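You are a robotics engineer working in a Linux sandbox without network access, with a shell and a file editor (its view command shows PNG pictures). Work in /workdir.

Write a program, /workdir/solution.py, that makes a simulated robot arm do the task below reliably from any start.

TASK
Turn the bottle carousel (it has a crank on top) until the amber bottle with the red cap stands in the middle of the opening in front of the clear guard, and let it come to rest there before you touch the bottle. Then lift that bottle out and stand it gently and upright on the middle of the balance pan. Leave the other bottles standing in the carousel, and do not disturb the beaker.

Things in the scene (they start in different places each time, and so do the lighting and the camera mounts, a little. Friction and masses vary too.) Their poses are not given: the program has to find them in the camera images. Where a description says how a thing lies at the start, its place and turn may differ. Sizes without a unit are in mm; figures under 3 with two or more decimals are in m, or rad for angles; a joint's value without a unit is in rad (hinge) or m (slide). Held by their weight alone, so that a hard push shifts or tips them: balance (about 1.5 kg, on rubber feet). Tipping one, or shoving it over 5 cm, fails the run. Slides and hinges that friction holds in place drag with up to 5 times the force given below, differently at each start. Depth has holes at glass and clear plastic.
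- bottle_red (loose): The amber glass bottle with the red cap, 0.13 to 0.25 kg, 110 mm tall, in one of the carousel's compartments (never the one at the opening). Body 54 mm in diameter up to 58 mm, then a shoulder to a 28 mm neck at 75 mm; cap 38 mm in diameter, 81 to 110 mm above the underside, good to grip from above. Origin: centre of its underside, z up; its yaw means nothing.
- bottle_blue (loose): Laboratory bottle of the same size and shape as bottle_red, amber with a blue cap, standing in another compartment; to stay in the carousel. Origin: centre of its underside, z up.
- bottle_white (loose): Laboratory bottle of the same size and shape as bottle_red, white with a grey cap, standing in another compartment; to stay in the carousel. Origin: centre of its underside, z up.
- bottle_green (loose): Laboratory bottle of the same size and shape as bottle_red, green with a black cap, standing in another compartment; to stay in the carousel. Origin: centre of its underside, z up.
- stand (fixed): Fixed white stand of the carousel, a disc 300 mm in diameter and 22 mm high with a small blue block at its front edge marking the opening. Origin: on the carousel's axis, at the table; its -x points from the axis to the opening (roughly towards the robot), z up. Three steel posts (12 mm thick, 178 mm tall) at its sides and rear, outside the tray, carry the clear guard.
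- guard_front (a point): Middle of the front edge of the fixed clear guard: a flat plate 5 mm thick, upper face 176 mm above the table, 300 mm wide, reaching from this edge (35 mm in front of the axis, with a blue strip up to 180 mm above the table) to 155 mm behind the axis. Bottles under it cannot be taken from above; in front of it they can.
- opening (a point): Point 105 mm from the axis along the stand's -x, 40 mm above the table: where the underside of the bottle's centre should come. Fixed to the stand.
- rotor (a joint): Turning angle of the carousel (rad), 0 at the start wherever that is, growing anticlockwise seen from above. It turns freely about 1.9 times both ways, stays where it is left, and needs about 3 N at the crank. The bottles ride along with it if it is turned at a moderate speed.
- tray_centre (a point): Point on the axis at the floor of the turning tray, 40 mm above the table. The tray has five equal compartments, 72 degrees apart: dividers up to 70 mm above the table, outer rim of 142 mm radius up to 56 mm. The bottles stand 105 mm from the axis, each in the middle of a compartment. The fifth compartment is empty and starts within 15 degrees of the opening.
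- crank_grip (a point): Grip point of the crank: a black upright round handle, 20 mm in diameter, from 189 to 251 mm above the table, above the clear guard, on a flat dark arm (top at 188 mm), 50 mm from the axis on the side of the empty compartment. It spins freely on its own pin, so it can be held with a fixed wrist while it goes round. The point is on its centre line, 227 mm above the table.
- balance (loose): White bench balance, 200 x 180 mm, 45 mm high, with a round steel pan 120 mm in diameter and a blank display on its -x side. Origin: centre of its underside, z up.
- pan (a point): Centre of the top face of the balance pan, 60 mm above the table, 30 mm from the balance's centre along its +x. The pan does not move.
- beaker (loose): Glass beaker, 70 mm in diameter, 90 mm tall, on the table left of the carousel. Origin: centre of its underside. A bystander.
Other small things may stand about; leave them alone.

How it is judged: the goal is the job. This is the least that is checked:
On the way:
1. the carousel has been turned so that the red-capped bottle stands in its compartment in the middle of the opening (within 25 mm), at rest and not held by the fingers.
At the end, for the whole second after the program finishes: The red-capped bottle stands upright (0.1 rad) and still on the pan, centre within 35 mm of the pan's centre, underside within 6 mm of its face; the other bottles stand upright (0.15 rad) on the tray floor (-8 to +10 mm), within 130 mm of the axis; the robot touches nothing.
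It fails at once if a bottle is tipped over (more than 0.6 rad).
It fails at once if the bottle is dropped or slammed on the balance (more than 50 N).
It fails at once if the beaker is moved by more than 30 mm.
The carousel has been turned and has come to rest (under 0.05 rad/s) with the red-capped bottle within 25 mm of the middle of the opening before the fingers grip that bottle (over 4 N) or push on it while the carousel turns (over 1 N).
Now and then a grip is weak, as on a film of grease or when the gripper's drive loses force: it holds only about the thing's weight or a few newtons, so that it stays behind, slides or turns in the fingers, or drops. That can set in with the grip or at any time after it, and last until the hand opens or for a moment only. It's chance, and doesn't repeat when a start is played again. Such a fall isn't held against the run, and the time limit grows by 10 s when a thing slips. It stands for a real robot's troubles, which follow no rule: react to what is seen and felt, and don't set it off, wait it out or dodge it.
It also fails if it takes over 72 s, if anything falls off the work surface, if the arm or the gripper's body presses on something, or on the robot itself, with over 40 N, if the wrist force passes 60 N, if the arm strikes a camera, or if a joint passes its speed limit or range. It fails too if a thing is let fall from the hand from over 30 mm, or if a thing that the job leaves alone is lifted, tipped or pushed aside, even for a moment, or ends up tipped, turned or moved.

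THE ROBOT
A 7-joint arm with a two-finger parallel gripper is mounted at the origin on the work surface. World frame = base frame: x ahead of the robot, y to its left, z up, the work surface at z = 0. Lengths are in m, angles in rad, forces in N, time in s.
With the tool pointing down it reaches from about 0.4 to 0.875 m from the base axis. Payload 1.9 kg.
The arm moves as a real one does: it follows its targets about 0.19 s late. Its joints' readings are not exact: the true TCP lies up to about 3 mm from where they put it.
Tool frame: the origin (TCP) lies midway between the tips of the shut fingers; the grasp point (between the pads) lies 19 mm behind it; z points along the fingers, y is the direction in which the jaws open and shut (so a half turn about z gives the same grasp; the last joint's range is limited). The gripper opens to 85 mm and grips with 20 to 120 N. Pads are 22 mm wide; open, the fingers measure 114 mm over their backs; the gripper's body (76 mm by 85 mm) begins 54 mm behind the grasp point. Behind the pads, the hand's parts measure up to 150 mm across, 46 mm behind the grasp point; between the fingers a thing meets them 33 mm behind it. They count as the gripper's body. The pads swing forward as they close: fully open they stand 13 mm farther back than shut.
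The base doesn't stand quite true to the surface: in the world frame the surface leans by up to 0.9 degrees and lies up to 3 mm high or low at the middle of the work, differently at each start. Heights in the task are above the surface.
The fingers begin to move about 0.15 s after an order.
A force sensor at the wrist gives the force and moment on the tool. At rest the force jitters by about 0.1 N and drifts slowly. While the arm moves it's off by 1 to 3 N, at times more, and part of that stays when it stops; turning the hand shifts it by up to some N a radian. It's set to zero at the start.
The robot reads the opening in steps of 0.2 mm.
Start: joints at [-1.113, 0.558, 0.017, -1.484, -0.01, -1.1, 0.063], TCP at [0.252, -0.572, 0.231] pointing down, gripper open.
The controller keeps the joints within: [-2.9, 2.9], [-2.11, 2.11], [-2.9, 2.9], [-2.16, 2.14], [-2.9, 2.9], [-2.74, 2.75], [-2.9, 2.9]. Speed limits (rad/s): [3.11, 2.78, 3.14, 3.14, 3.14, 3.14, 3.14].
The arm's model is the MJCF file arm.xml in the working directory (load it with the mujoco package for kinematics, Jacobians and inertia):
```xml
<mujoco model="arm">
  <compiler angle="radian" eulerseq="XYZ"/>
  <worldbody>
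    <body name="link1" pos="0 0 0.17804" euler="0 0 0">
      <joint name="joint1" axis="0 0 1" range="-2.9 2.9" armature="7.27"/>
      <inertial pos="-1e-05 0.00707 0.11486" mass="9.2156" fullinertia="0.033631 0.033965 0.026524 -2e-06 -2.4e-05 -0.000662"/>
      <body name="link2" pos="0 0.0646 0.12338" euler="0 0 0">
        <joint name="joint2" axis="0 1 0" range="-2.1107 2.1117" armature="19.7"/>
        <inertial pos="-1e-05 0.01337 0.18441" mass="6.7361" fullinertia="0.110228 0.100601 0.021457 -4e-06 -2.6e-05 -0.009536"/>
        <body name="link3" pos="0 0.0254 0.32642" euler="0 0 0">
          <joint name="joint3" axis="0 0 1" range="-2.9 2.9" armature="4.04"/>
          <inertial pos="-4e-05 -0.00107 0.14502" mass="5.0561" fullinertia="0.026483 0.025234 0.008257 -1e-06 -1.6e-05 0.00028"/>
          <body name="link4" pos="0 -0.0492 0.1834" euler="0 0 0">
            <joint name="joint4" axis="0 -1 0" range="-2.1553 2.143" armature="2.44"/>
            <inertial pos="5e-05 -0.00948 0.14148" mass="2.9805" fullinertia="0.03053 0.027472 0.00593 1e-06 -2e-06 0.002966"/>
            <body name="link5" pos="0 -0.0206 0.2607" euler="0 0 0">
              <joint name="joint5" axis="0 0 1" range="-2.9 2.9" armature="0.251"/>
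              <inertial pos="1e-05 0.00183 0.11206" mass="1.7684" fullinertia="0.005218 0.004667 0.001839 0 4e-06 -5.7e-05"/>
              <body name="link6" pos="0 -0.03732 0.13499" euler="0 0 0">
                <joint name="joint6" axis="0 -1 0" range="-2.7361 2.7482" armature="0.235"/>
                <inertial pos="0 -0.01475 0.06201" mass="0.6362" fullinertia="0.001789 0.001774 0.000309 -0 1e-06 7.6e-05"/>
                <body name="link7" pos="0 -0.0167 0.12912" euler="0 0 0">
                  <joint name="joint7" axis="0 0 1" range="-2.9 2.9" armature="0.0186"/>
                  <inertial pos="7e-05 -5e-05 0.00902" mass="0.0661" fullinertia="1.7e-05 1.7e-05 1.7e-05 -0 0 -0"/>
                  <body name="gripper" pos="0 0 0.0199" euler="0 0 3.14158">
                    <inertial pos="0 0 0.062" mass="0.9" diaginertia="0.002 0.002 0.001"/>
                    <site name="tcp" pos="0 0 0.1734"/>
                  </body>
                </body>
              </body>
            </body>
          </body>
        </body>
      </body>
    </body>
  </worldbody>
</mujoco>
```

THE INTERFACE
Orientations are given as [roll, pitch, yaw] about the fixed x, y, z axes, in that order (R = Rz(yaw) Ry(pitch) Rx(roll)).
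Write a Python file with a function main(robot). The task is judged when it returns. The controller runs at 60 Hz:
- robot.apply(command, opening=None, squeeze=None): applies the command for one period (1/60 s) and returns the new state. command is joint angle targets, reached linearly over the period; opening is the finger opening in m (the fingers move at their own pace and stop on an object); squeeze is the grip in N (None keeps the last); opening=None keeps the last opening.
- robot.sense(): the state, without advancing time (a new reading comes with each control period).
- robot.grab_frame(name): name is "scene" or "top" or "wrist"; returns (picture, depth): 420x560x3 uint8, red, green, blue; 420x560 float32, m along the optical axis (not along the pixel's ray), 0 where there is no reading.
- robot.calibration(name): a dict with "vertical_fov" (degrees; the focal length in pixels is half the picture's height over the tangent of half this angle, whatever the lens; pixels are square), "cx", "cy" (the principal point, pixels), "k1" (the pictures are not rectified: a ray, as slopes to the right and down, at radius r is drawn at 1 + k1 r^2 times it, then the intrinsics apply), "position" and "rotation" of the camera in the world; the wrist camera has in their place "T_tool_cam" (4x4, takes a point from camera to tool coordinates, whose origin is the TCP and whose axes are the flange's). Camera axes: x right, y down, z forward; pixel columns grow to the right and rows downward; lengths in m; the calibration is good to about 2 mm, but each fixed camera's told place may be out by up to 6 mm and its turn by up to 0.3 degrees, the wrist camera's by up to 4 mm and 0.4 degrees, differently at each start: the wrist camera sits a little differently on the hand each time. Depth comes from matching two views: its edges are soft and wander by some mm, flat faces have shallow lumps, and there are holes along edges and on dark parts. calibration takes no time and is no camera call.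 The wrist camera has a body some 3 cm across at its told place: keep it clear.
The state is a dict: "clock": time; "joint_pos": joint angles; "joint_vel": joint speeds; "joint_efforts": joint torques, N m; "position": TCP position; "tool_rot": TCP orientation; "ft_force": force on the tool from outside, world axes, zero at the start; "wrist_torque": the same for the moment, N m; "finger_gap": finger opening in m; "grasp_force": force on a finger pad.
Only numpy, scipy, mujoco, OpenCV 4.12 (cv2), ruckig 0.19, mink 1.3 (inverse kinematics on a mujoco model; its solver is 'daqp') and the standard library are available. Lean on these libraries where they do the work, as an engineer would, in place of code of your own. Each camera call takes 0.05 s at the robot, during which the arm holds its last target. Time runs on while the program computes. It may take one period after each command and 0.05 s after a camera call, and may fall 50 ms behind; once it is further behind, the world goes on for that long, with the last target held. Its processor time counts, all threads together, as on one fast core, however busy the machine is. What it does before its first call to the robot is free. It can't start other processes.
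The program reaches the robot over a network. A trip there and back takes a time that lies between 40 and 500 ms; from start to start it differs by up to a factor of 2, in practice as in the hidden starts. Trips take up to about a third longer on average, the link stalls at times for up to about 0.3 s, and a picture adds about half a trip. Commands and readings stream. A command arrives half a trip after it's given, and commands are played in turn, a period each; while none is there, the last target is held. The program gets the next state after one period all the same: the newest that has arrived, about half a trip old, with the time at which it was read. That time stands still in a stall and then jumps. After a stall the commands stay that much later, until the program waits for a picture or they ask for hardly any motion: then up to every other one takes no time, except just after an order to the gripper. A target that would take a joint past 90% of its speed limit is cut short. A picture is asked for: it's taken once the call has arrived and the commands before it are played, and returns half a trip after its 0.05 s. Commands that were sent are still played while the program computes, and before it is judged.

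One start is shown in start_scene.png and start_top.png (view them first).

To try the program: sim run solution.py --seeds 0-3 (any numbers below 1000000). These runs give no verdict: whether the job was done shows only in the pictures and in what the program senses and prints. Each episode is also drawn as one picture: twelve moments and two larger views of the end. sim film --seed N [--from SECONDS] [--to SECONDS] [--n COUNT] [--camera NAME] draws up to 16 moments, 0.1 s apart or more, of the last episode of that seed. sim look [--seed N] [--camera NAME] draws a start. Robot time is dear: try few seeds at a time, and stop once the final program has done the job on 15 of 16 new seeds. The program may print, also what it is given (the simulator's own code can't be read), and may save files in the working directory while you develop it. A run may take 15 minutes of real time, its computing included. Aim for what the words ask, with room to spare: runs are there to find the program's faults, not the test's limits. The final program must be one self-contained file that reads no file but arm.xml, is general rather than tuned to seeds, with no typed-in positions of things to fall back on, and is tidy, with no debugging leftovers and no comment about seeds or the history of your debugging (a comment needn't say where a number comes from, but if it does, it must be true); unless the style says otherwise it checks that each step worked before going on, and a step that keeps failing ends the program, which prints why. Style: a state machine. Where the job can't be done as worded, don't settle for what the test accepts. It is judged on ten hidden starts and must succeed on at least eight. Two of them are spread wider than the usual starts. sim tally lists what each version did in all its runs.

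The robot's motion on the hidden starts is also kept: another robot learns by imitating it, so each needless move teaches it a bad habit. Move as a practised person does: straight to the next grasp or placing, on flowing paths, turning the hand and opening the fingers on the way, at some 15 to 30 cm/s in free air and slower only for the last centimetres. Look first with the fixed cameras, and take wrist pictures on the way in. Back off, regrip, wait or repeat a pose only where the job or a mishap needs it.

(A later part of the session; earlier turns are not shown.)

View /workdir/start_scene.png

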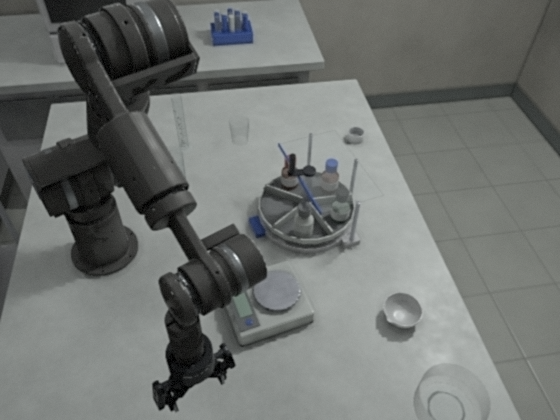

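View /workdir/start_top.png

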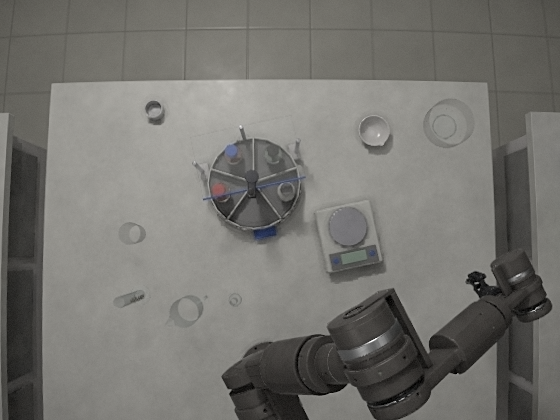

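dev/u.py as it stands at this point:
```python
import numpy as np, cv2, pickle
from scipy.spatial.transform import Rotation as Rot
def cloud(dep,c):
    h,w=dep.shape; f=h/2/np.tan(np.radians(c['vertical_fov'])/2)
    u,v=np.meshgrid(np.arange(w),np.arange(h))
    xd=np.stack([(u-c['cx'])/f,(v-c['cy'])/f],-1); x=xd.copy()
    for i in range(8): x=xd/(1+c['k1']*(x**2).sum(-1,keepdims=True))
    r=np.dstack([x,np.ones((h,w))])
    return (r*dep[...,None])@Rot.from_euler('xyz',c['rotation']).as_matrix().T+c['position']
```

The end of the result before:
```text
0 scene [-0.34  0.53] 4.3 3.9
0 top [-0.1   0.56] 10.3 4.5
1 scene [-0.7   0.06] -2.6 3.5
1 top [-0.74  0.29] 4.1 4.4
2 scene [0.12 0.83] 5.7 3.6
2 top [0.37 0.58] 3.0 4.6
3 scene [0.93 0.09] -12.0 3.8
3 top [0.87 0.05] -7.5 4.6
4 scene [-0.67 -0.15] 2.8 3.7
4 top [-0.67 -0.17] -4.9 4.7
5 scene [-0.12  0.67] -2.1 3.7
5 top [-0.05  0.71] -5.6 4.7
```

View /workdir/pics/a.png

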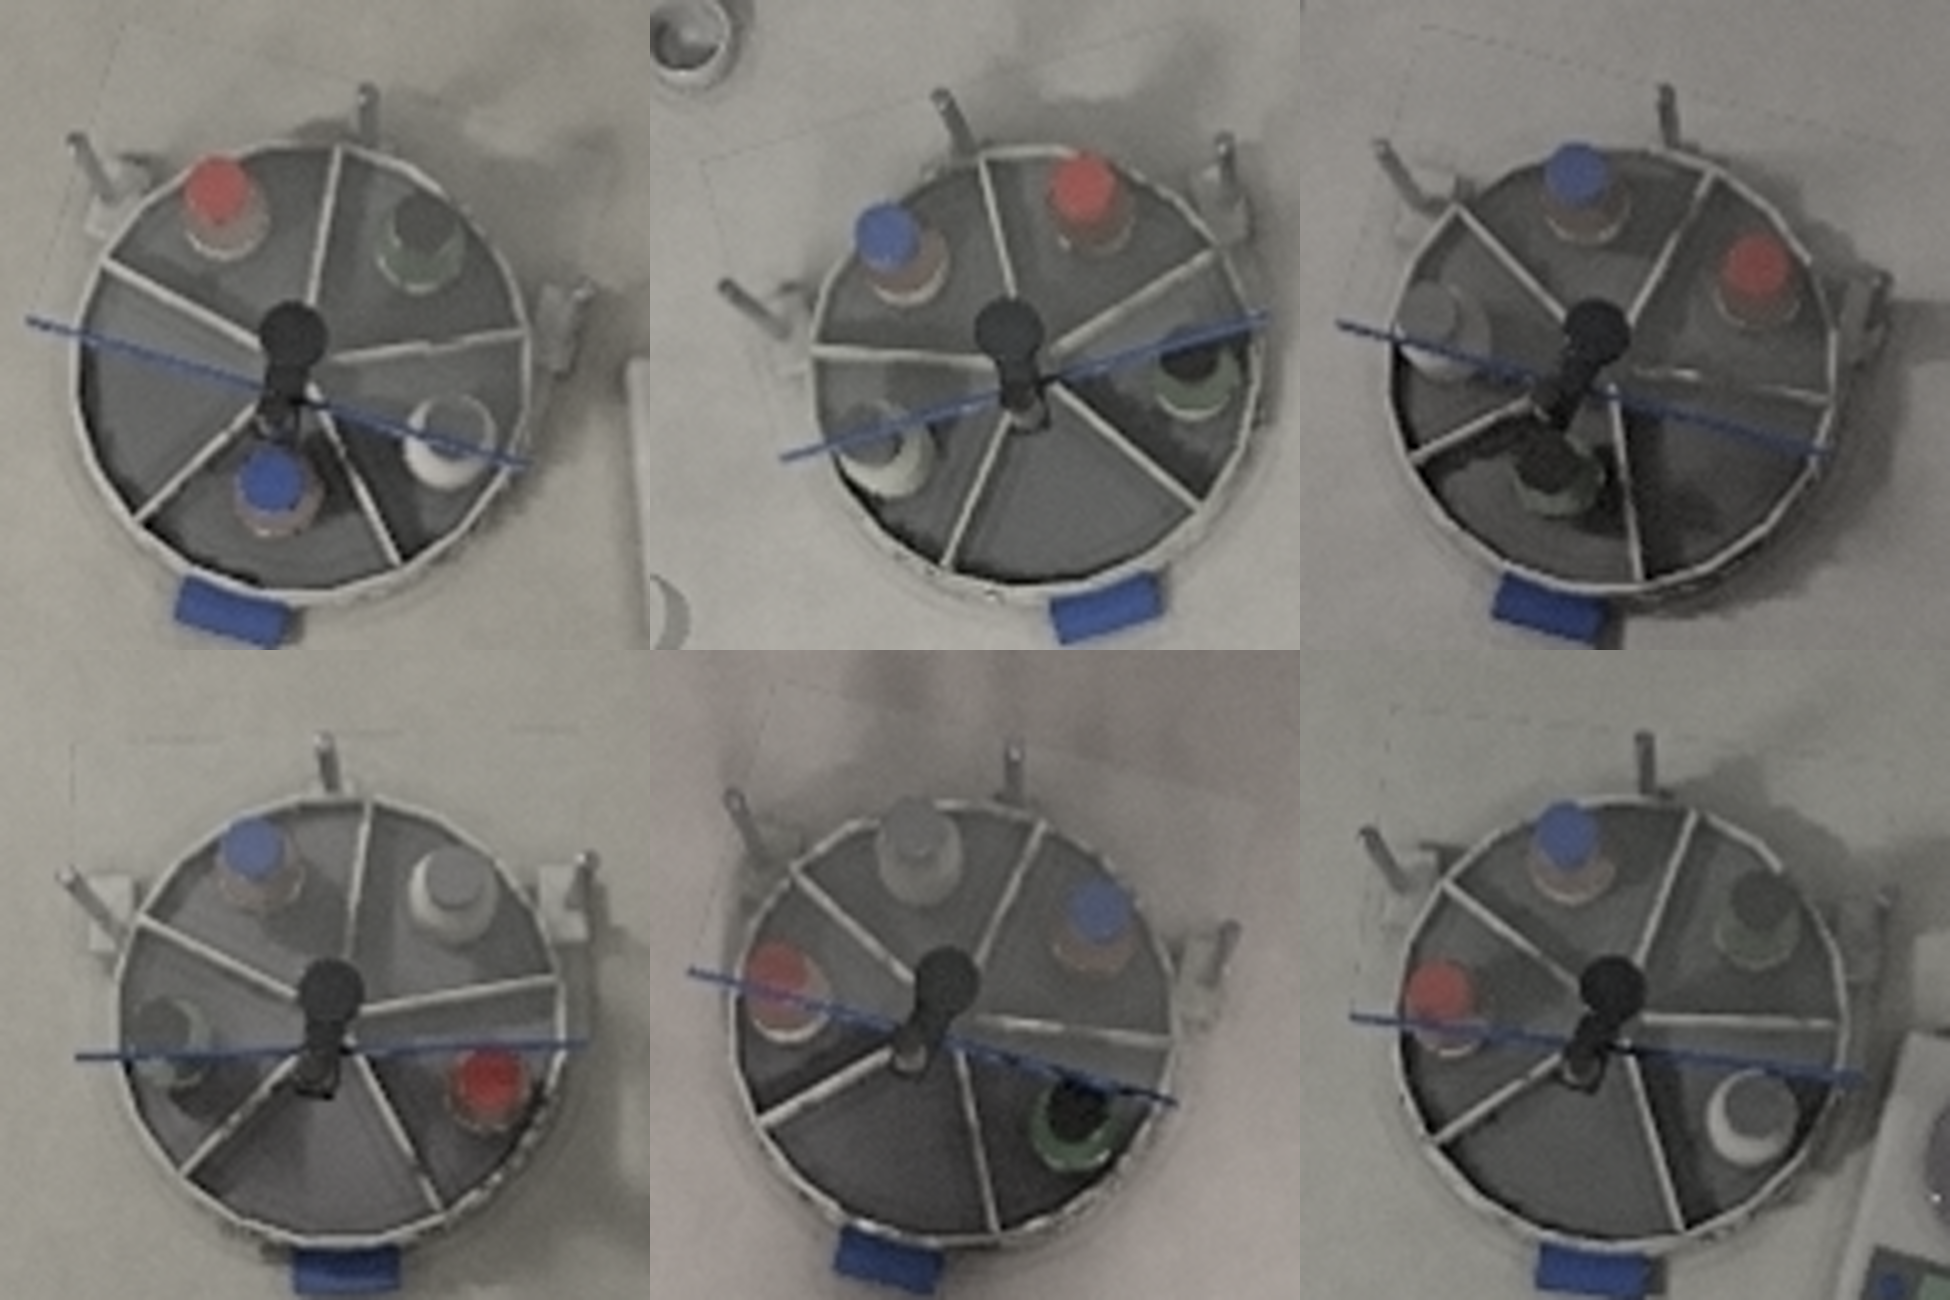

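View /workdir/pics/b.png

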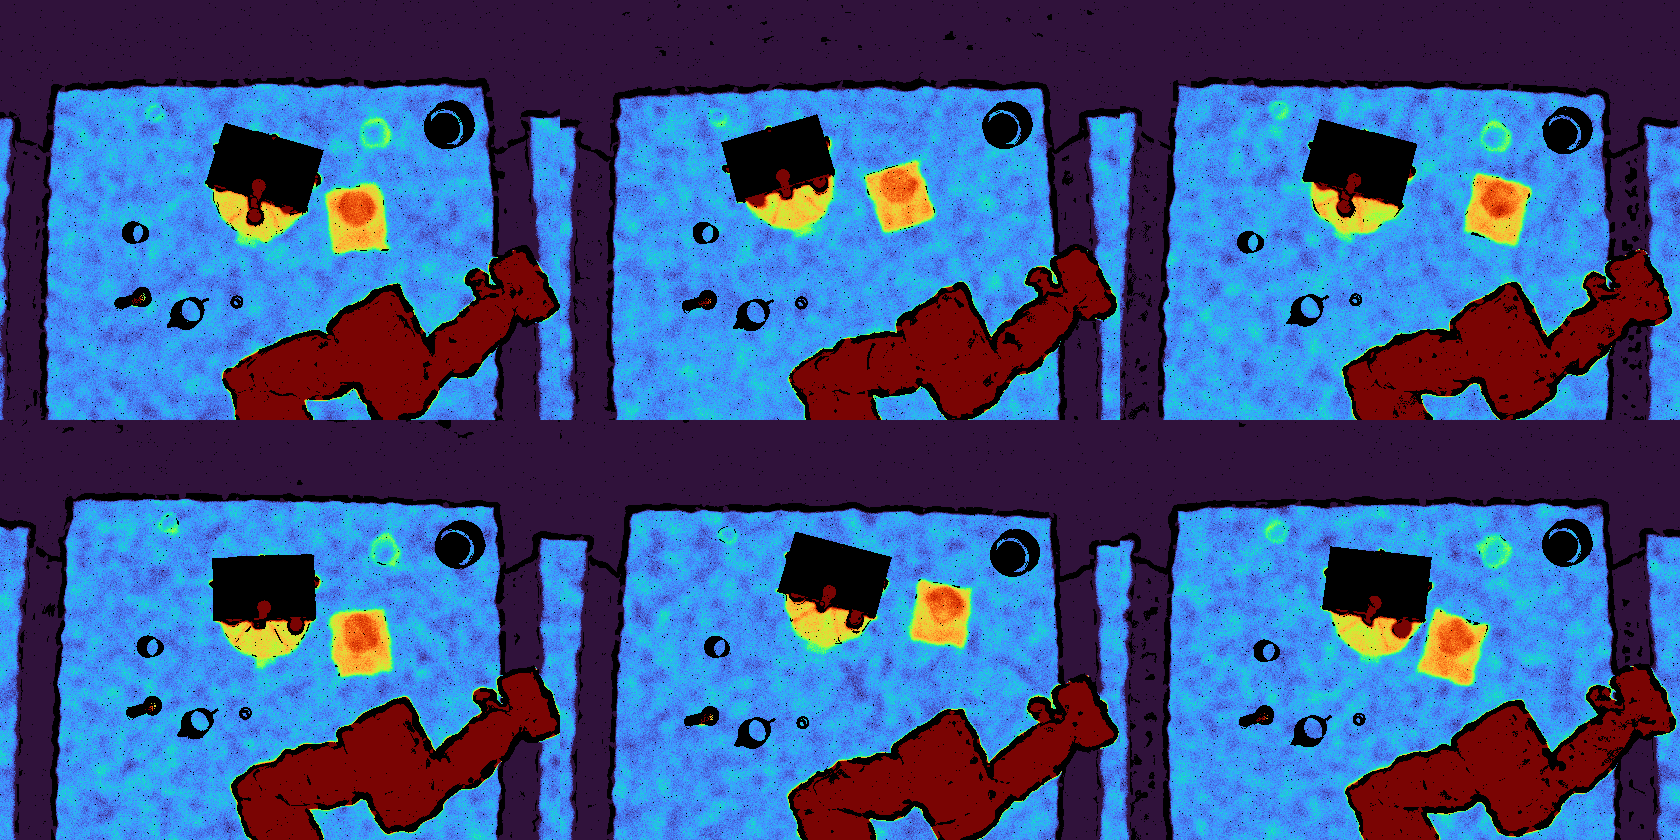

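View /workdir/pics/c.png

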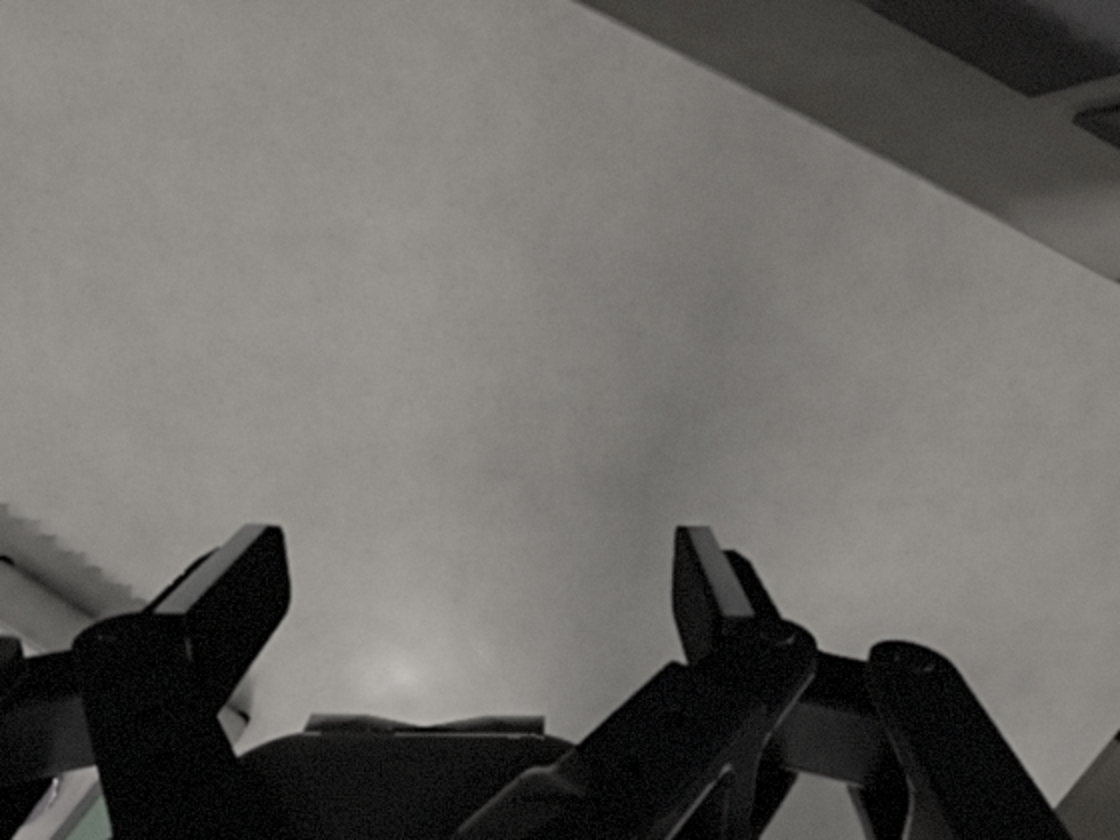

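```bash
cd /workdir; cat > dev/v3.py <<'E'
from u import *
rows=[]
for s in range(6):
    d=pickle.load(open(f'data/s{s}.pkl','rb'))
    im,dep=d['wrist'];c=d['wrist_cal'];T=np.linalg.inv(c['T_tool_cam']);f=210/np.tan(np.radians(c['vertical_fov'])/2)
    big=cv2.resize((255*(im[235:335,60:400,::-1]/255)**.6).astype(np.uint8),None,fx=3,fy=3,interpolation=cv2.INTER_CUBIC)
    for sy in(-1,1):
      for x in(-.011,.011):
        for z in (-.013,-.0505):
            p=T[:3]@[x,sy*.04265,z,1];r=p[:2]/p[2];r=r*(1+c['k1']*r@r)*f+[c['cx'],c['cy']]
            cv2.circle(big,tuple(((r-[60,235])*3+1).round().astype(int)),2,(0,0,255),-1)
    z=cv2.applyColorMap(np.clip((dep-.08)/.1*255,0,255).astype(np.uint8),cv2.COLORMAP_TURBO); z[dep==0]=0
    rows.append(np.hstack([big,cv2.resize(z[235:335,60:400],None,fx=3,fy=3)]))
cv2.imwrite('pics/a.png',np.vstack(rows))
E
python3 dev/v3.py
```

View /workdir/pics/a.png

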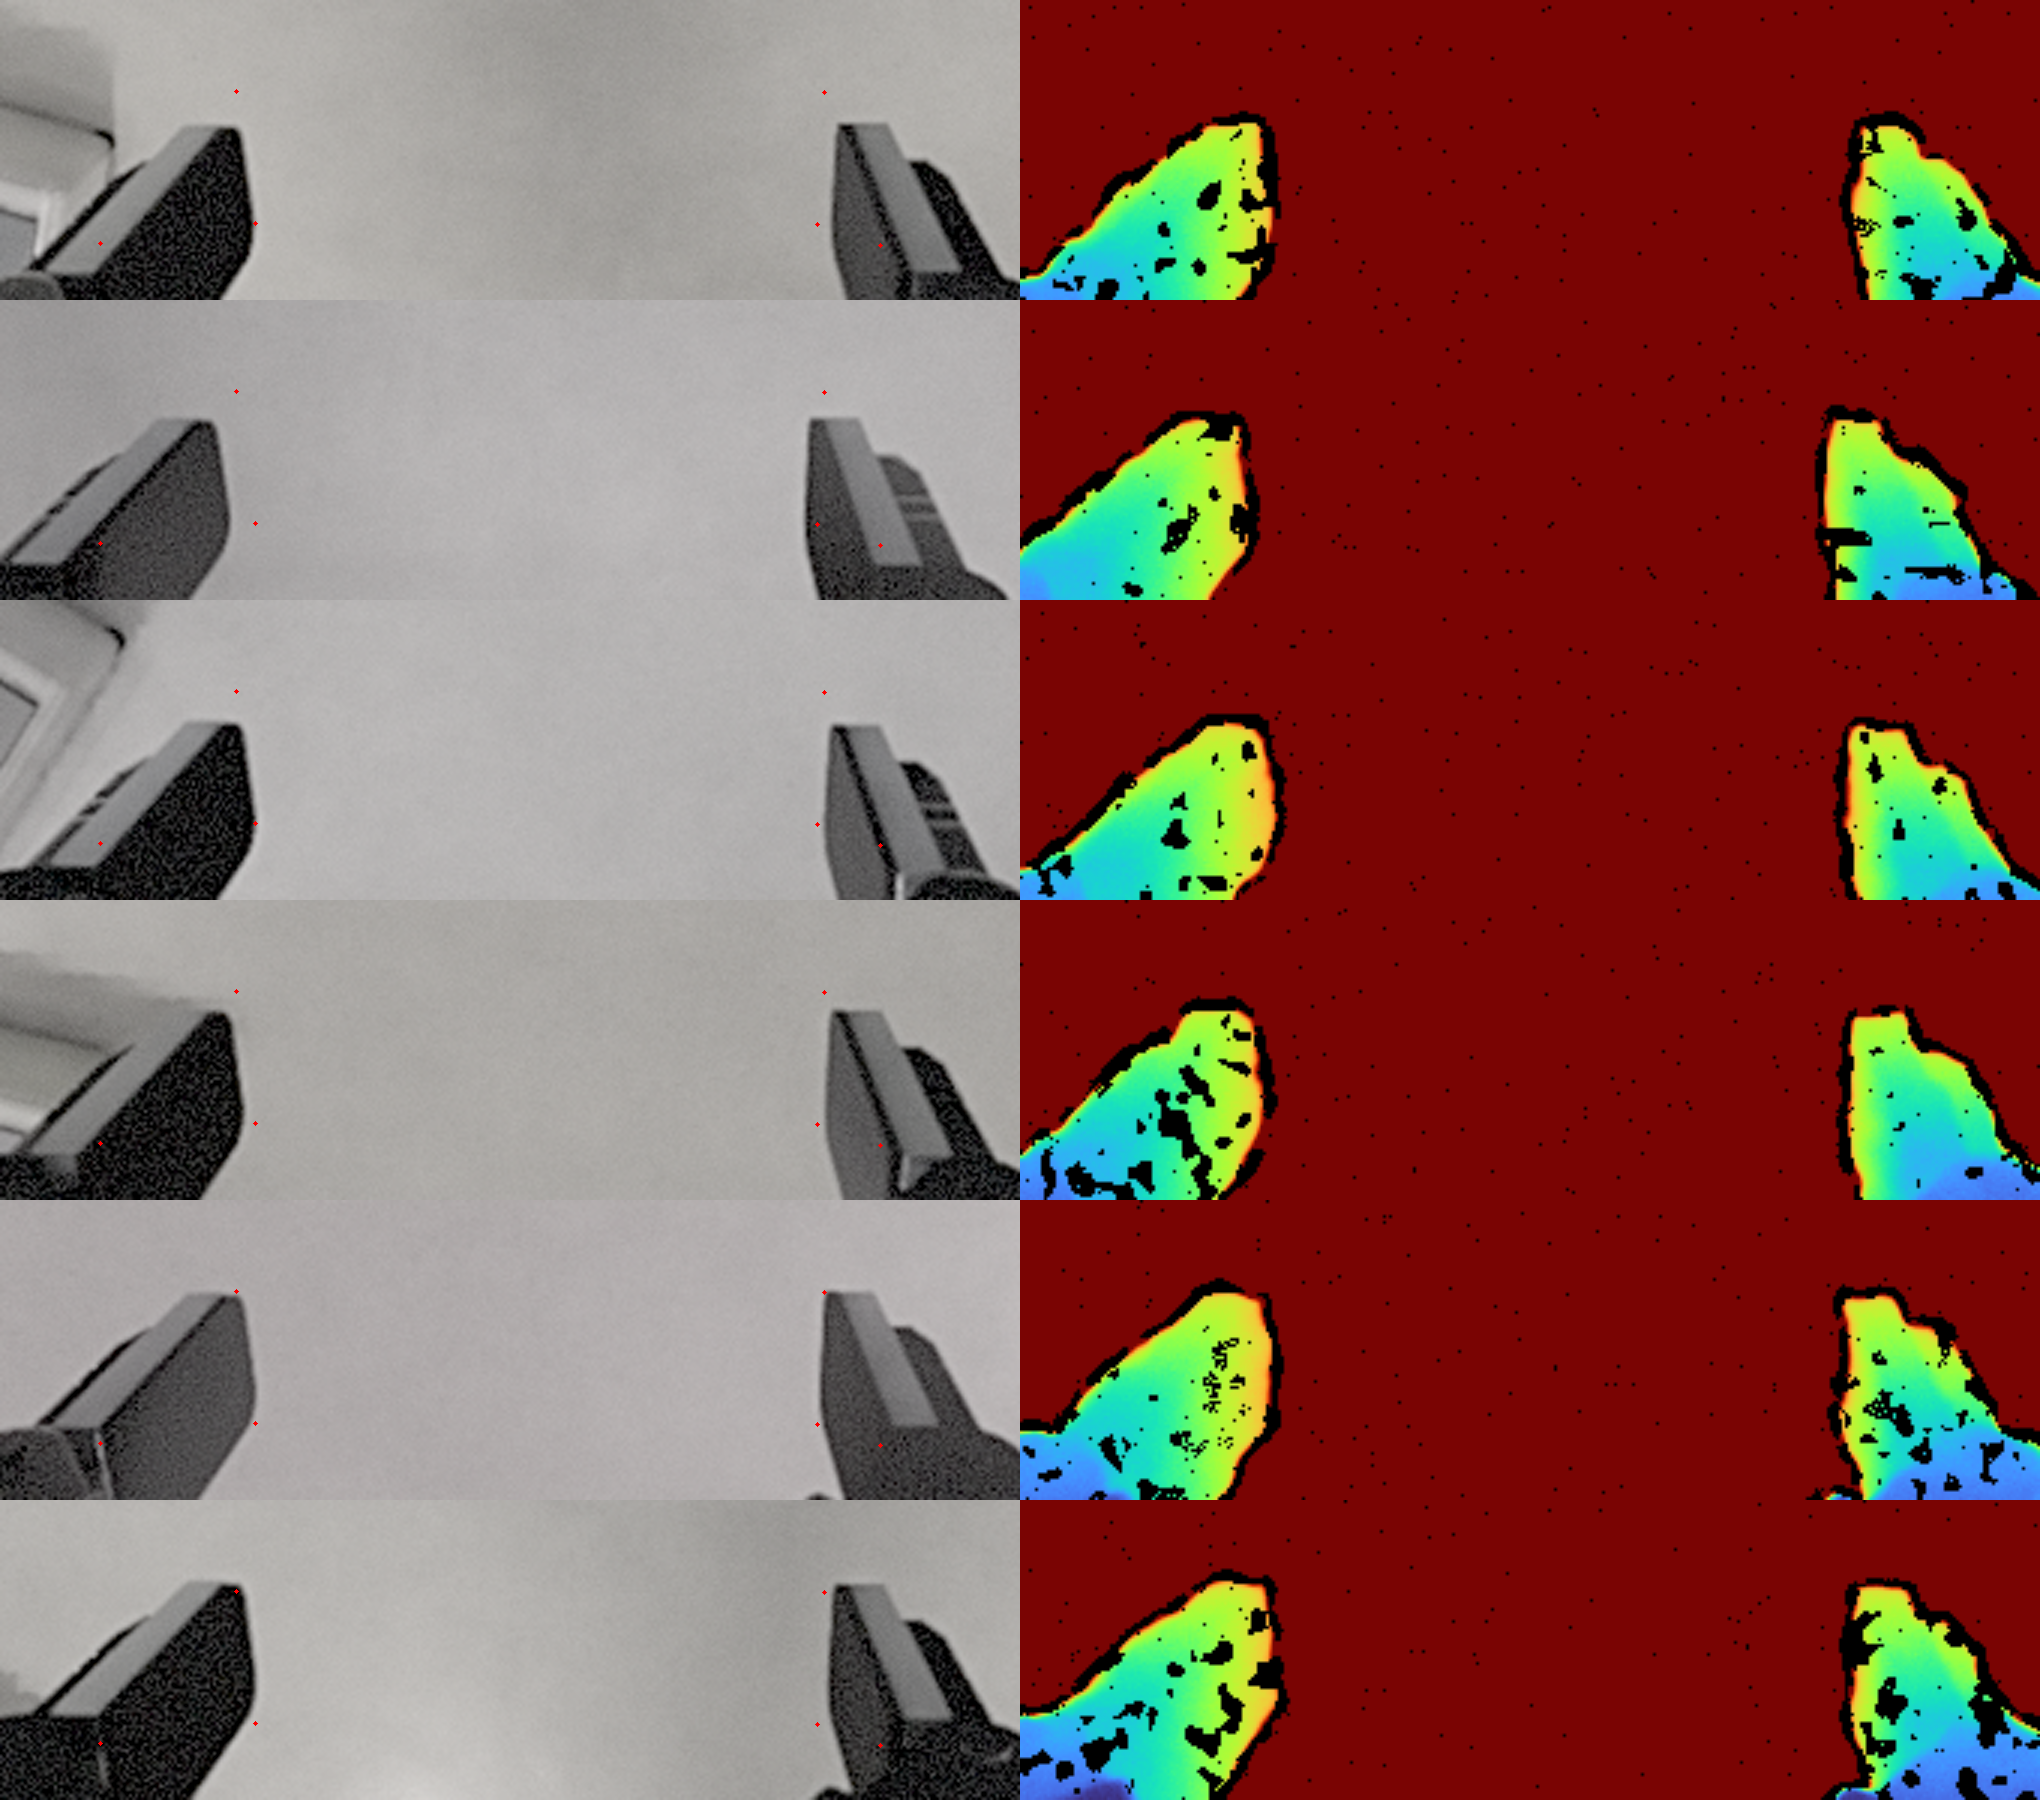

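```bash
cd /workdir; cat > dev/p1_head.py <<'E'
"""Crank the red-capped bottle to the carousel's opening and stand it on the balance.

Places are given in the table frame: the robot's base frame, leaned so that the work
surface is z = 0.  Lengths are in m, angles in rad, forces in N, times in s.
"""
from collections import deque
from dataclasses import dataclass

import cv2
import mink
import mujoco
import numpy as np
import ruckig
from scipy import ndimage
from scipy.interpolate import BSpline
from scipy.spatial.transform import Rotation

cv2.setNumThreads(1)

# The carousel.
TRAY_FLOOR = 0.040
RIM_RADIUS, RIM_TOP = 0.140, 0.056
DIVIDER_TOP = 0.070
PITCH = 2 * np.pi / 5
BOTTLE_ORBIT = 0.105
GUARD_FRONT, GUARD_BACK, GUARD_HALF_WIDTH, GUARD_TOP = 0.035, 0.155, 0.150, 0.176
CRANK_RADIUS, CRANK_ARM_TOP = 0.050, 0.188
HANDLE_RADIUS, HANDLE_TOP = 0.010, 0.251

# The bottle (heights above its underside) and the balance.
BODY_RADIUS = 0.027
CAP_RADIUS, CAP_BOTTOM, CAP_TOP = 0.019, 0.081, 0.110
BALANCE_TOP = 0.045
PAN_RADIUS, PAN_TOP = 0.060, 0.060

# The robot.
PERIOD = 1 / 60
FULL_OPENING = 0.085
UP = np.array([0.0, 0.0, 1.0])


class StepFailed(Exception):
    """A step did not work; the message says why."""


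def wrap(angle, period=2 * np.pi):
    return (angle + period / 2) % period - period / 2


def heading(angle):
    """Horizontal unit vector(s) at the given angle(s)."""
    return np.stack([np.cos(angle), np.sin(angle), np.zeros_like(angle)], axis=-1)


def bearing(vector):
    return np.arctan2(vector[..., 1], vector[..., 0])


def span(vector):
    """Horizontal length."""
    return np.hypot(vector[..., 0], vector[..., 1])


def at_height(point, z):
    return np.array([point[0], point[1], z])


E
cat > dev/p2_view.py <<'E'
# ---------------------------------------------------------------------------- pictures

class Lens:
    """A camera's intrinsics, with the ray (at unit depth) of every pixel."""

    def __init__(self, calibration, shape):
        rows, cols = shape
        self.focal = rows / 2 / np.tan(np.radians(calibration["vertical_fov"]) / 2)
        self.centre = np.array([calibration["cx"], calibration["cy"]])
        self.k1 = calibration["k1"]
        drawn = (np.dstack(np.meshgrid(np.arange(cols), np.arange(rows))) - self.centre) / self.focal
        slopes = cv2.undistortPoints(drawn.reshape(-1, 1, 2), np.eye(3), np.array([self.k1, 0, 0, 0]))
        self.rays = np.dstack([slopes.reshape(rows, cols, 2), np.ones(shape)]).astype(np.float32)


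class View:
    """One picture with its depth and the pose of the camera that took it."""

    def __init__(self, picture, depth, lens, rotation, position):
        self.colour = picture.astype(np.float32)
        self.depth, self.lens = depth, lens
        self.rotation, self.position = rotation, position

    def brightness(self):
        """Logarithmic, so that contrasts do not depend on the lighting."""
        return np.log(cv2.cvtColor(self.colour, cv2.COLOR_RGB2GRAY) + 15)

    def redness(self):
        red, green, blue = cv2.split(cv2.GaussianBlur(self.colour, (3, 3), 0.7))
        return (red - np.maximum(green, blue) - np.abs(green - blue)) / (red + 15)

    def cloud(self, pixels=np.s_[:, :]):
        """The measured points, NaN where there is no depth."""
        depth = self.depth[pixels]
        depth = np.where(depth > 0, depth, np.nan)
        return (self.lens.rays[pixels] * depth[..., None]) @ self.rotation.T + self.position

    def on_level(self, pixels, z):
        """Where the rays of the pixels meet the level z."""
        rays = self.lens.rays[pixels] @ self.rotation.T
        return self.position + rays * (z - self.position[2]) / rays[..., 2:]

    def project(self, points):
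        local = (points - self.position) @ self.rotation
        slopes = local[..., :2] / np.maximum(local[..., 2:], 1e-3)
        radius2 = np.minimum((slopes ** 2).sum(axis=-1, keepdims=True), 2.0)
        return slopes * (1 + self.lens.k1 * radius2) * self.lens.focal + self.lens.centre

    def sample(self, channel, points):
        """The channel's values where the points appear, NaN outside the picture."""
        pixels = self.project(points)
        return ndimage.map_coordinates(channel, [pixels[..., 1], pixels[..., 0]], order=1, cval=np.nan)


def falling_edge(profiles):
    return -ndimage.gaussian_filter1d(profiles, 2.0, order=1, mode="nearest") * 5


def any_edge(profiles):
    return np.abs(falling_edge(profiles))


def ridge(profiles):
    return -ndimage.gaussian_filter1d(profiles - profiles[:, :1], 3.0, order=2, mode="nearest") * 20


def fit_outline(view, channel, outline, guess, feature, contrast, reaches):
    """Fit a model's outline to a picture.

    outline(parameters) gives points on the outline and their outward normals.  For each
    reach in turn, the strongest feature within that distance across each point is found
    and the parameters are fitted to these robustly.  Returns the parameters and the share
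    of the outline that lies on a feature of at least the given contrast.
    """
    step = 0.5  # pixels between the samples of a profile
    parameters = np.array(guess, dtype=float)
    nudges = 1e-4 * np.eye(len(parameters))
    for reach in reaches:
        points, normals = outline(parameters)
        pixels = view.project(points)
        across = (view.project(points + 1e-4 * normals) - pixels) / 1e-4
        scale = np.linalg.norm(across, axis=1)
        across /= scale[:, None]
        half, margin = max(int(reach * np.median(scale) / step), 3), 8
        offsets = step * np.arange(-half - margin, half + margin + 1)
        probes = points[:, None] + (offsets / scale[:, None])[..., None] * normals[:, None]
        response = np.nan_to_num(feature(view.sample(channel, probes)))
        best = margin + response[:, margin:-margin].argmax(axis=1)
        before, peak, after = (response[np.arange(len(best)), best + k] for k in (-1, 0, 1))
        seen = (peak > contrast) & (peak >= before) & (peak >= after)
        if seen.sum() < 3 * len(parameters):
            return parameters, 0.0
        found = offsets[best] + seen * step * (after - before) / np.maximum(4 * peak - 2 * (before + after), 1e-9)
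        jacobian = np.stack([((view.project(outline(parameters + nudge)[0]) - pixels) * across).sum(axis=1) / 1e-4
                             for nudge in nudges], axis=1)
        weights = seen * 1.0
        for width in np.geomspace(half * step, 0.7, 8):
            change = np.linalg.lstsq(jacobian * weights[:, None], found * weights, rcond=None)[0]
            miss = found - jacobian @ change
            weights = seen / (1 + (miss / width) ** 2)
        parameters += change
    return parameters, np.mean(seen & (np.abs(miss) < 1.2))


def upright_cylinder(view, radius, bottom, top):
    """The silhouette of an upright cylinder, as an outline of its centre (x, y)."""
    normals = heading(np.linspace(0, 2 * np.pi, 48, endpoint=False))

    def outline(centre):
        points = at_height(centre, top) + radius * normals
        facing = ((view.position - points) * normals).sum(axis=1)
        points[:, 2] = np.interp(facing, [-0.005, 0.005], [top, bottom])
        return points, normals
    return outline


def fit_table(view):
    """The work surface as seen in a view: a point on it and its normal."""
    points = view.cloud(np.s_[::4, ::4]).reshape(-1, 3)
    points = points[(np.abs(points[:, 2]) < 0.03) & (points[:, 0] > 0.2) & (span(points) < 0.9)]
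    if len(points) < 500:
        raise StepFailed("the work surface is not in view")
    terms = np.c_[points[:, :2], np.ones(len(points))]
    flat = np.ones(len(points), bool)
    for _ in range(5):
        plane = np.linalg.lstsq(terms[flat], points[flat, 2], rcond=None)[0]
        miss = points[:, 2] - terms @ plane
        flat = np.abs(miss) < 2.5 * miss[flat].std()
    normal = np.array([-plane[0], -plane[1], 1.0])
    return points[flat].mean(axis=0), normal / np.linalg.norm(normal)


def plan_grid(z):
    """Points 5 mm apart on the level z, covering the arm's reach in front of it."""
    x, y = np.meshgrid(np.arange(0.1, 1.05, 0.005), np.arange(-0.8, 0.8, 0.005), indexing="ij")
    return np.dstack([x, y, np.full_like(x, z)])


def plan_disc(radius):
    return cv2.getStructuringElement(cv2.MORPH_ELLIPSE, (2 * round(radius / 0.005) + 1,) * 2)


def find_stand(view):
    """The axis and the bearing of the opening, from the hole the guard leaves in the depth."""
    hole = (view.depth == 0).astype(np.float32)
    grid = plan_grid(GUARD_TOP)
    plan = (view.sample(hole, grid) > 0.5).astype(np.uint8)
    for operation, radius in ((cv2.MORPH_OPEN, 0.015), (cv2.MORPH_CLOSE, 0.03), (cv2.MORPH_OPEN, 0.05)):
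        plan = cv2.morphologyEx(plan, operation, plan_disc(radius))

    def outline(pose):
        front, side = heading(pose[2]), heading(pose[2] + np.pi / 2)
        along = np.linspace(-GUARD_BACK + 0.01, GUARD_FRONT - 0.01, 30)[:, None] * front
        abreast = np.linspace(-GUARD_HALF_WIDTH + 0.01, GUARD_HALF_WIDTH - 0.01, 30)[:, None] * side
        edges = [along + GUARD_HALF_WIDTH * side, along - GUARD_HALF_WIDTH * side, abreast - GUARD_BACK * front]
        return at_height(pose, GUARD_TOP) + np.vstack(edges), np.repeat([side, -side, -front], 30, axis=0)

    labels, count = ndimage.label(plan)
    for label in range(1, count + 1):
        centre, size, degrees = cv2.minAreaRect(grid[labels == label][:, :2].astype(np.float32))
        if not np.allclose(sorted(size), [GUARD_FRONT + GUARD_BACK, 2 * GUARD_HALF_WIDTH], atol=0.04):
            continue
        front = np.radians(degrees) + (np.pi / 2 if size[0] > size[1] else 0)
        if heading(front)[:2] @ centre > 0:
            front += np.pi
        axis = centre + heading(front)[:2] * (GUARD_BACK - GUARD_FRONT) / 2
        pose, share = fit_outline(view, hole, outline, [*axis, front], falling_edge, 0.4, (0.025, 0.008))
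        if share > 0.5:
            return at_height(pose, 0.0), pose[2]
    raise StepFailed("the carousel's guard is not in view")


def find_tray(view, axis):
    """The tray's axis and the bearing of one compartment, from its bright rim and dividers."""
    brightness = view.brightness()
    radii = np.linspace(0.05, 0.13, 16)
    spokes = np.repeat(PITCH * (np.arange(5) + 0.5), len(radii))
    reach = np.tile(radii, 5)[:, None]
    around = heading(np.linspace(0, 2 * np.pi, 60, endpoint=False))

    def outline(pose):
        dividers = at_height(pose, DIVIDER_TOP) + reach * heading(pose[2] + spokes)
        rim = at_height(pose, RIM_TOP) + RIM_RADIUS * around
        return np.vstack([dividers, rim]), np.vstack([heading(pose[2] + spokes + np.pi / 2), around])

    angles = np.linspace(0, PITCH, 72, endpoint=False)
    probes = at_height(axis, DIVIDER_TOP) + reach * heading(angles[:, None] + spokes)
    lines = np.nan_to_num(view.sample(brightness - cv2.blur(brightness, (11, 11)), probes))
    angle = angles[np.clip(lines, -0.3, 0.3).sum(axis=1).argmax()]
    pose, share = fit_outline(view, brightness, outline, [*axis[:2], angle], ridge, 0.06, (0.008, 0.004))
    if share < 0.25:
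        raise StepFailed("the tray's dividers are not in view")
    return at_height(pose, 0.0), pose[2]


def red_blobs(view):
    """The red patches of a picture as pixel indices, the strongest first."""
    redness = view.redness()
    labels, _ = ndimage.label(redness > 0.17)
    blobs = [pixels for pixels in ndimage.value_indices(labels, ignore_value=0).values() if len(pixels[0]) >= 12]
    return sorted(blobs, key=lambda pixels: -(redness[pixels] - 0.17).sum())


def find_cap(view, floor, near, within):
    """The underside's centre of the red-capped bottle, standing at the height floor near a place."""
    outline = upright_cylinder(view, CAP_RADIUS, floor + CAP_BOTTOM, floor + CAP_TOP)
    for pixels in red_blobs(view):
        guess = view.on_level(pixels, floor + (CAP_BOTTOM + CAP_TOP) / 2).mean(axis=0)
        if span(guess - near) < within:
            centre, share = fit_outline(view, view.redness(), outline, guess[:2], falling_edge, 0.06, (0.012, 0.004))
            if share > 0.4:
                return at_height(centre, floor)
    raise StepFailed("the red cap is not in view")


def find_pan(view, axis):
    """The centre of the pan: a raised disc on a broad flat top, clear of the carousel."""
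    grid = plan_grid(PAN_TOP)
    height = view.sample(view.cloud()[..., 2], grid)
    on_top = (np.abs(height - (BALANCE_TOP + PAN_TOP) / 2) < 0.025) & (span(grid - axis) > RIM_RADIUS + 0.02)
    disc = plan_disc(PAN_RADIUS).astype(float)
    disc /= disc.sum()
    cover = cv2.filter2D(on_top.astype(float), -1, disc)
    mean = cv2.filter2D(np.where(on_top, height, 0), -1, disc) / np.maximum(cover, 0.9)
    best = np.unravel_index(mean.argmax(), mean.shape)
    if abs(mean[best] - PAN_TOP) > 0.012:
        raise StepFailed("the balance pan is not in view")
    outline = upright_cylinder(view, PAN_RADIUS, PAN_TOP - 0.003, PAN_TOP)
    centre, share = fit_outline(view, -view.brightness(), outline, grid[best][:2], falling_edge, 0.04, (0.014, 0.005))
    return at_height(centre, PAN_TOP) if share > 0.4 else grid[best]


E
cat > dev/t1.py <<'E'
import pickle,time
exec(open('dev/p1_head.py').read()+open('dev/p2_view.py').read())
_f=fit_outline;marks=[]
def fit_outline(view,ch,outline,guess,*a):
    p,s=_f(view,ch,outline,guess,*a);print('   fit',(p-guess).round(4),round(s,2));marks.append(view.project(outline(p)[0]));return p,s
tiles=[]
for s in range(6):
    d=pickle.load(open(f'data/s{s}.pkl','rb'));c=d['top_cal'];t=time.process_time();marks.clear()
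    L=Lens(c,(420,560));t1=time.process_time()
    v=View(*d['top'],L,Rotation.from_euler('xyz',c['rotation']).as_matrix(),c['position'])
    p,n=fit_table(v);R=Rotation.align_vectors([UP],[n])[0].as_matrix()
    v.rotation=R@v.rotation;v.position=R@(v.position-p)+at_height(p,0)
    ax,fr=find_stand(v);ax2,an=find_tray(v,ax);b=find_cap(v,TRAY_FLOOR,ax,.14);pan=find_pan(v,ax)
    print(s,p.round(2),ax.round(4),((ax2-ax)*1e3).round(1),np.degrees(wrap(np.array([fr-np.pi,wrap(an-fr,PITCH),wrap(bearing(b-ax2)-an,PITCH)]))).round(1),span(b-ax2).round(4),pan.round(3),t1-t,time.process_time()-t)
    big=cv2.resize(d['top'][0][110:270,190:410,::-1],None,fx=4,fy=4,interpolation=cv2.INTER_CUBIC)
    for q in np.vstack(marks): cv2.circle(big,tuple(((q-[190,110])*4+1.5).round().astype(int)),1,(0,255,255),-1)
    tiles.append(big)
cv2.imwrite('pics/a.png',np.vstack([np.hstack(tiles[i:i+2]) for i in (0,2,4)]))
E
OMP_NUM_THREADS=1 python3 dev/t1.py
```

View /workdir/pics/a.png

```text
   fit [-0.0008 -0.0026  0.0047] 0.91
   fit [-0.0007  0.0013 -0.0059] 0.87
   fit [ 0.0016 -0.0003] 0.75
   fit [-0.0044  0.0016] 0.5
0 [0.49 0.03 0.01] [0.5729 0.0325 0.    ] [-0.7  1.3  0. ] [-16.4   6.1  -0.9] 0.1074 [ 0.516 -0.263  0.06 ] 0.029142230999999963 0.07144761699999996
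   fit [-0.0033 -0.0012  0.0042] 0.94
   fit [ 0.0002  0.0008 -0.0055] 0.85
   fit [-0.0003  0.    ] 1.0
   fit [-0.0071  0.0039] 0.56
1 [0.48 0.   0.01] [0.6002 0.1528 0.    ] [0.2 0.8 0. ] [15.3 -2.6  0.3] 0.1054 [ 0.578 -0.196  0.06 ] 0.029376701999999977 0.06242386399999994
   fit [-0.0017 -0.0008  0.0067] 0.94
   fit [-0.0007  0.0005  0.0043] 0.74
   fit [ 0.0001 -0.    ] 1.0
   fit [-0.0012 -0.0093] 0.81
2 [0.48 0.03 0.  ] [0.5932 0.1086 0.    ] [-0.7  0.5  0. ] [-13.7 -13.1   0.8] 0.1056 [ 0.559 -0.354  0.06 ] 0.01806658700000008 0.05262019000000007
   fit [-0.0003 -0.0006  0.013 ] 0.94
   fit [-0.0019  0.0016 -0.0007] 0.66
   fit [ 0.0028 -0.0005] 0.83
   fit [-0.0004 -0.0062] 0.58
3 [ 0.5   0.02 -0.01] [0.5536 0.0427 0.    ] [-1.9  1.6  0. ] [  3.2 -10.3   0.5] 0.1065 [ 0.49  -0.266  0.06 ] 0.019877668000000015 0.052236219999999944
   fit [-0.0008 -0.001   0.0072] 0.9
   fit [-0.0009 -0.      0.0009] 0.79
   fit [-0.006  -0.0004] 0.62
   fit [-0.      0.0025] 0.54
4 [ 0.48  0.02 -0.  ] [0.6165 0.0229 0.    ] [-0.9 -0.   0. ] [-14.8  -9.1  -1. ] 0.105 [ 0.605 -0.342  0.06 ] 0.020322927999999907 0.05321656999999991
   fit [ 0.0007 -0.0002 -0.0113] 0.91
   fit [-0.0011  0.0015  0.0049] 0.74
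   fit [-0.0028 -0.0002] 0.79
   fit [ 0.0015 -0.0058] 0.62
5 [ 0.49  0.02 -0.01] [0.5746 0.0485 0.    ] [-1.1  1.5  0. ] [ -7.2 -13.6  -0.7] 0.1052 [ 0.477 -0.201  0.06 ] 0.020056047999999937 0.05287575099999997
```

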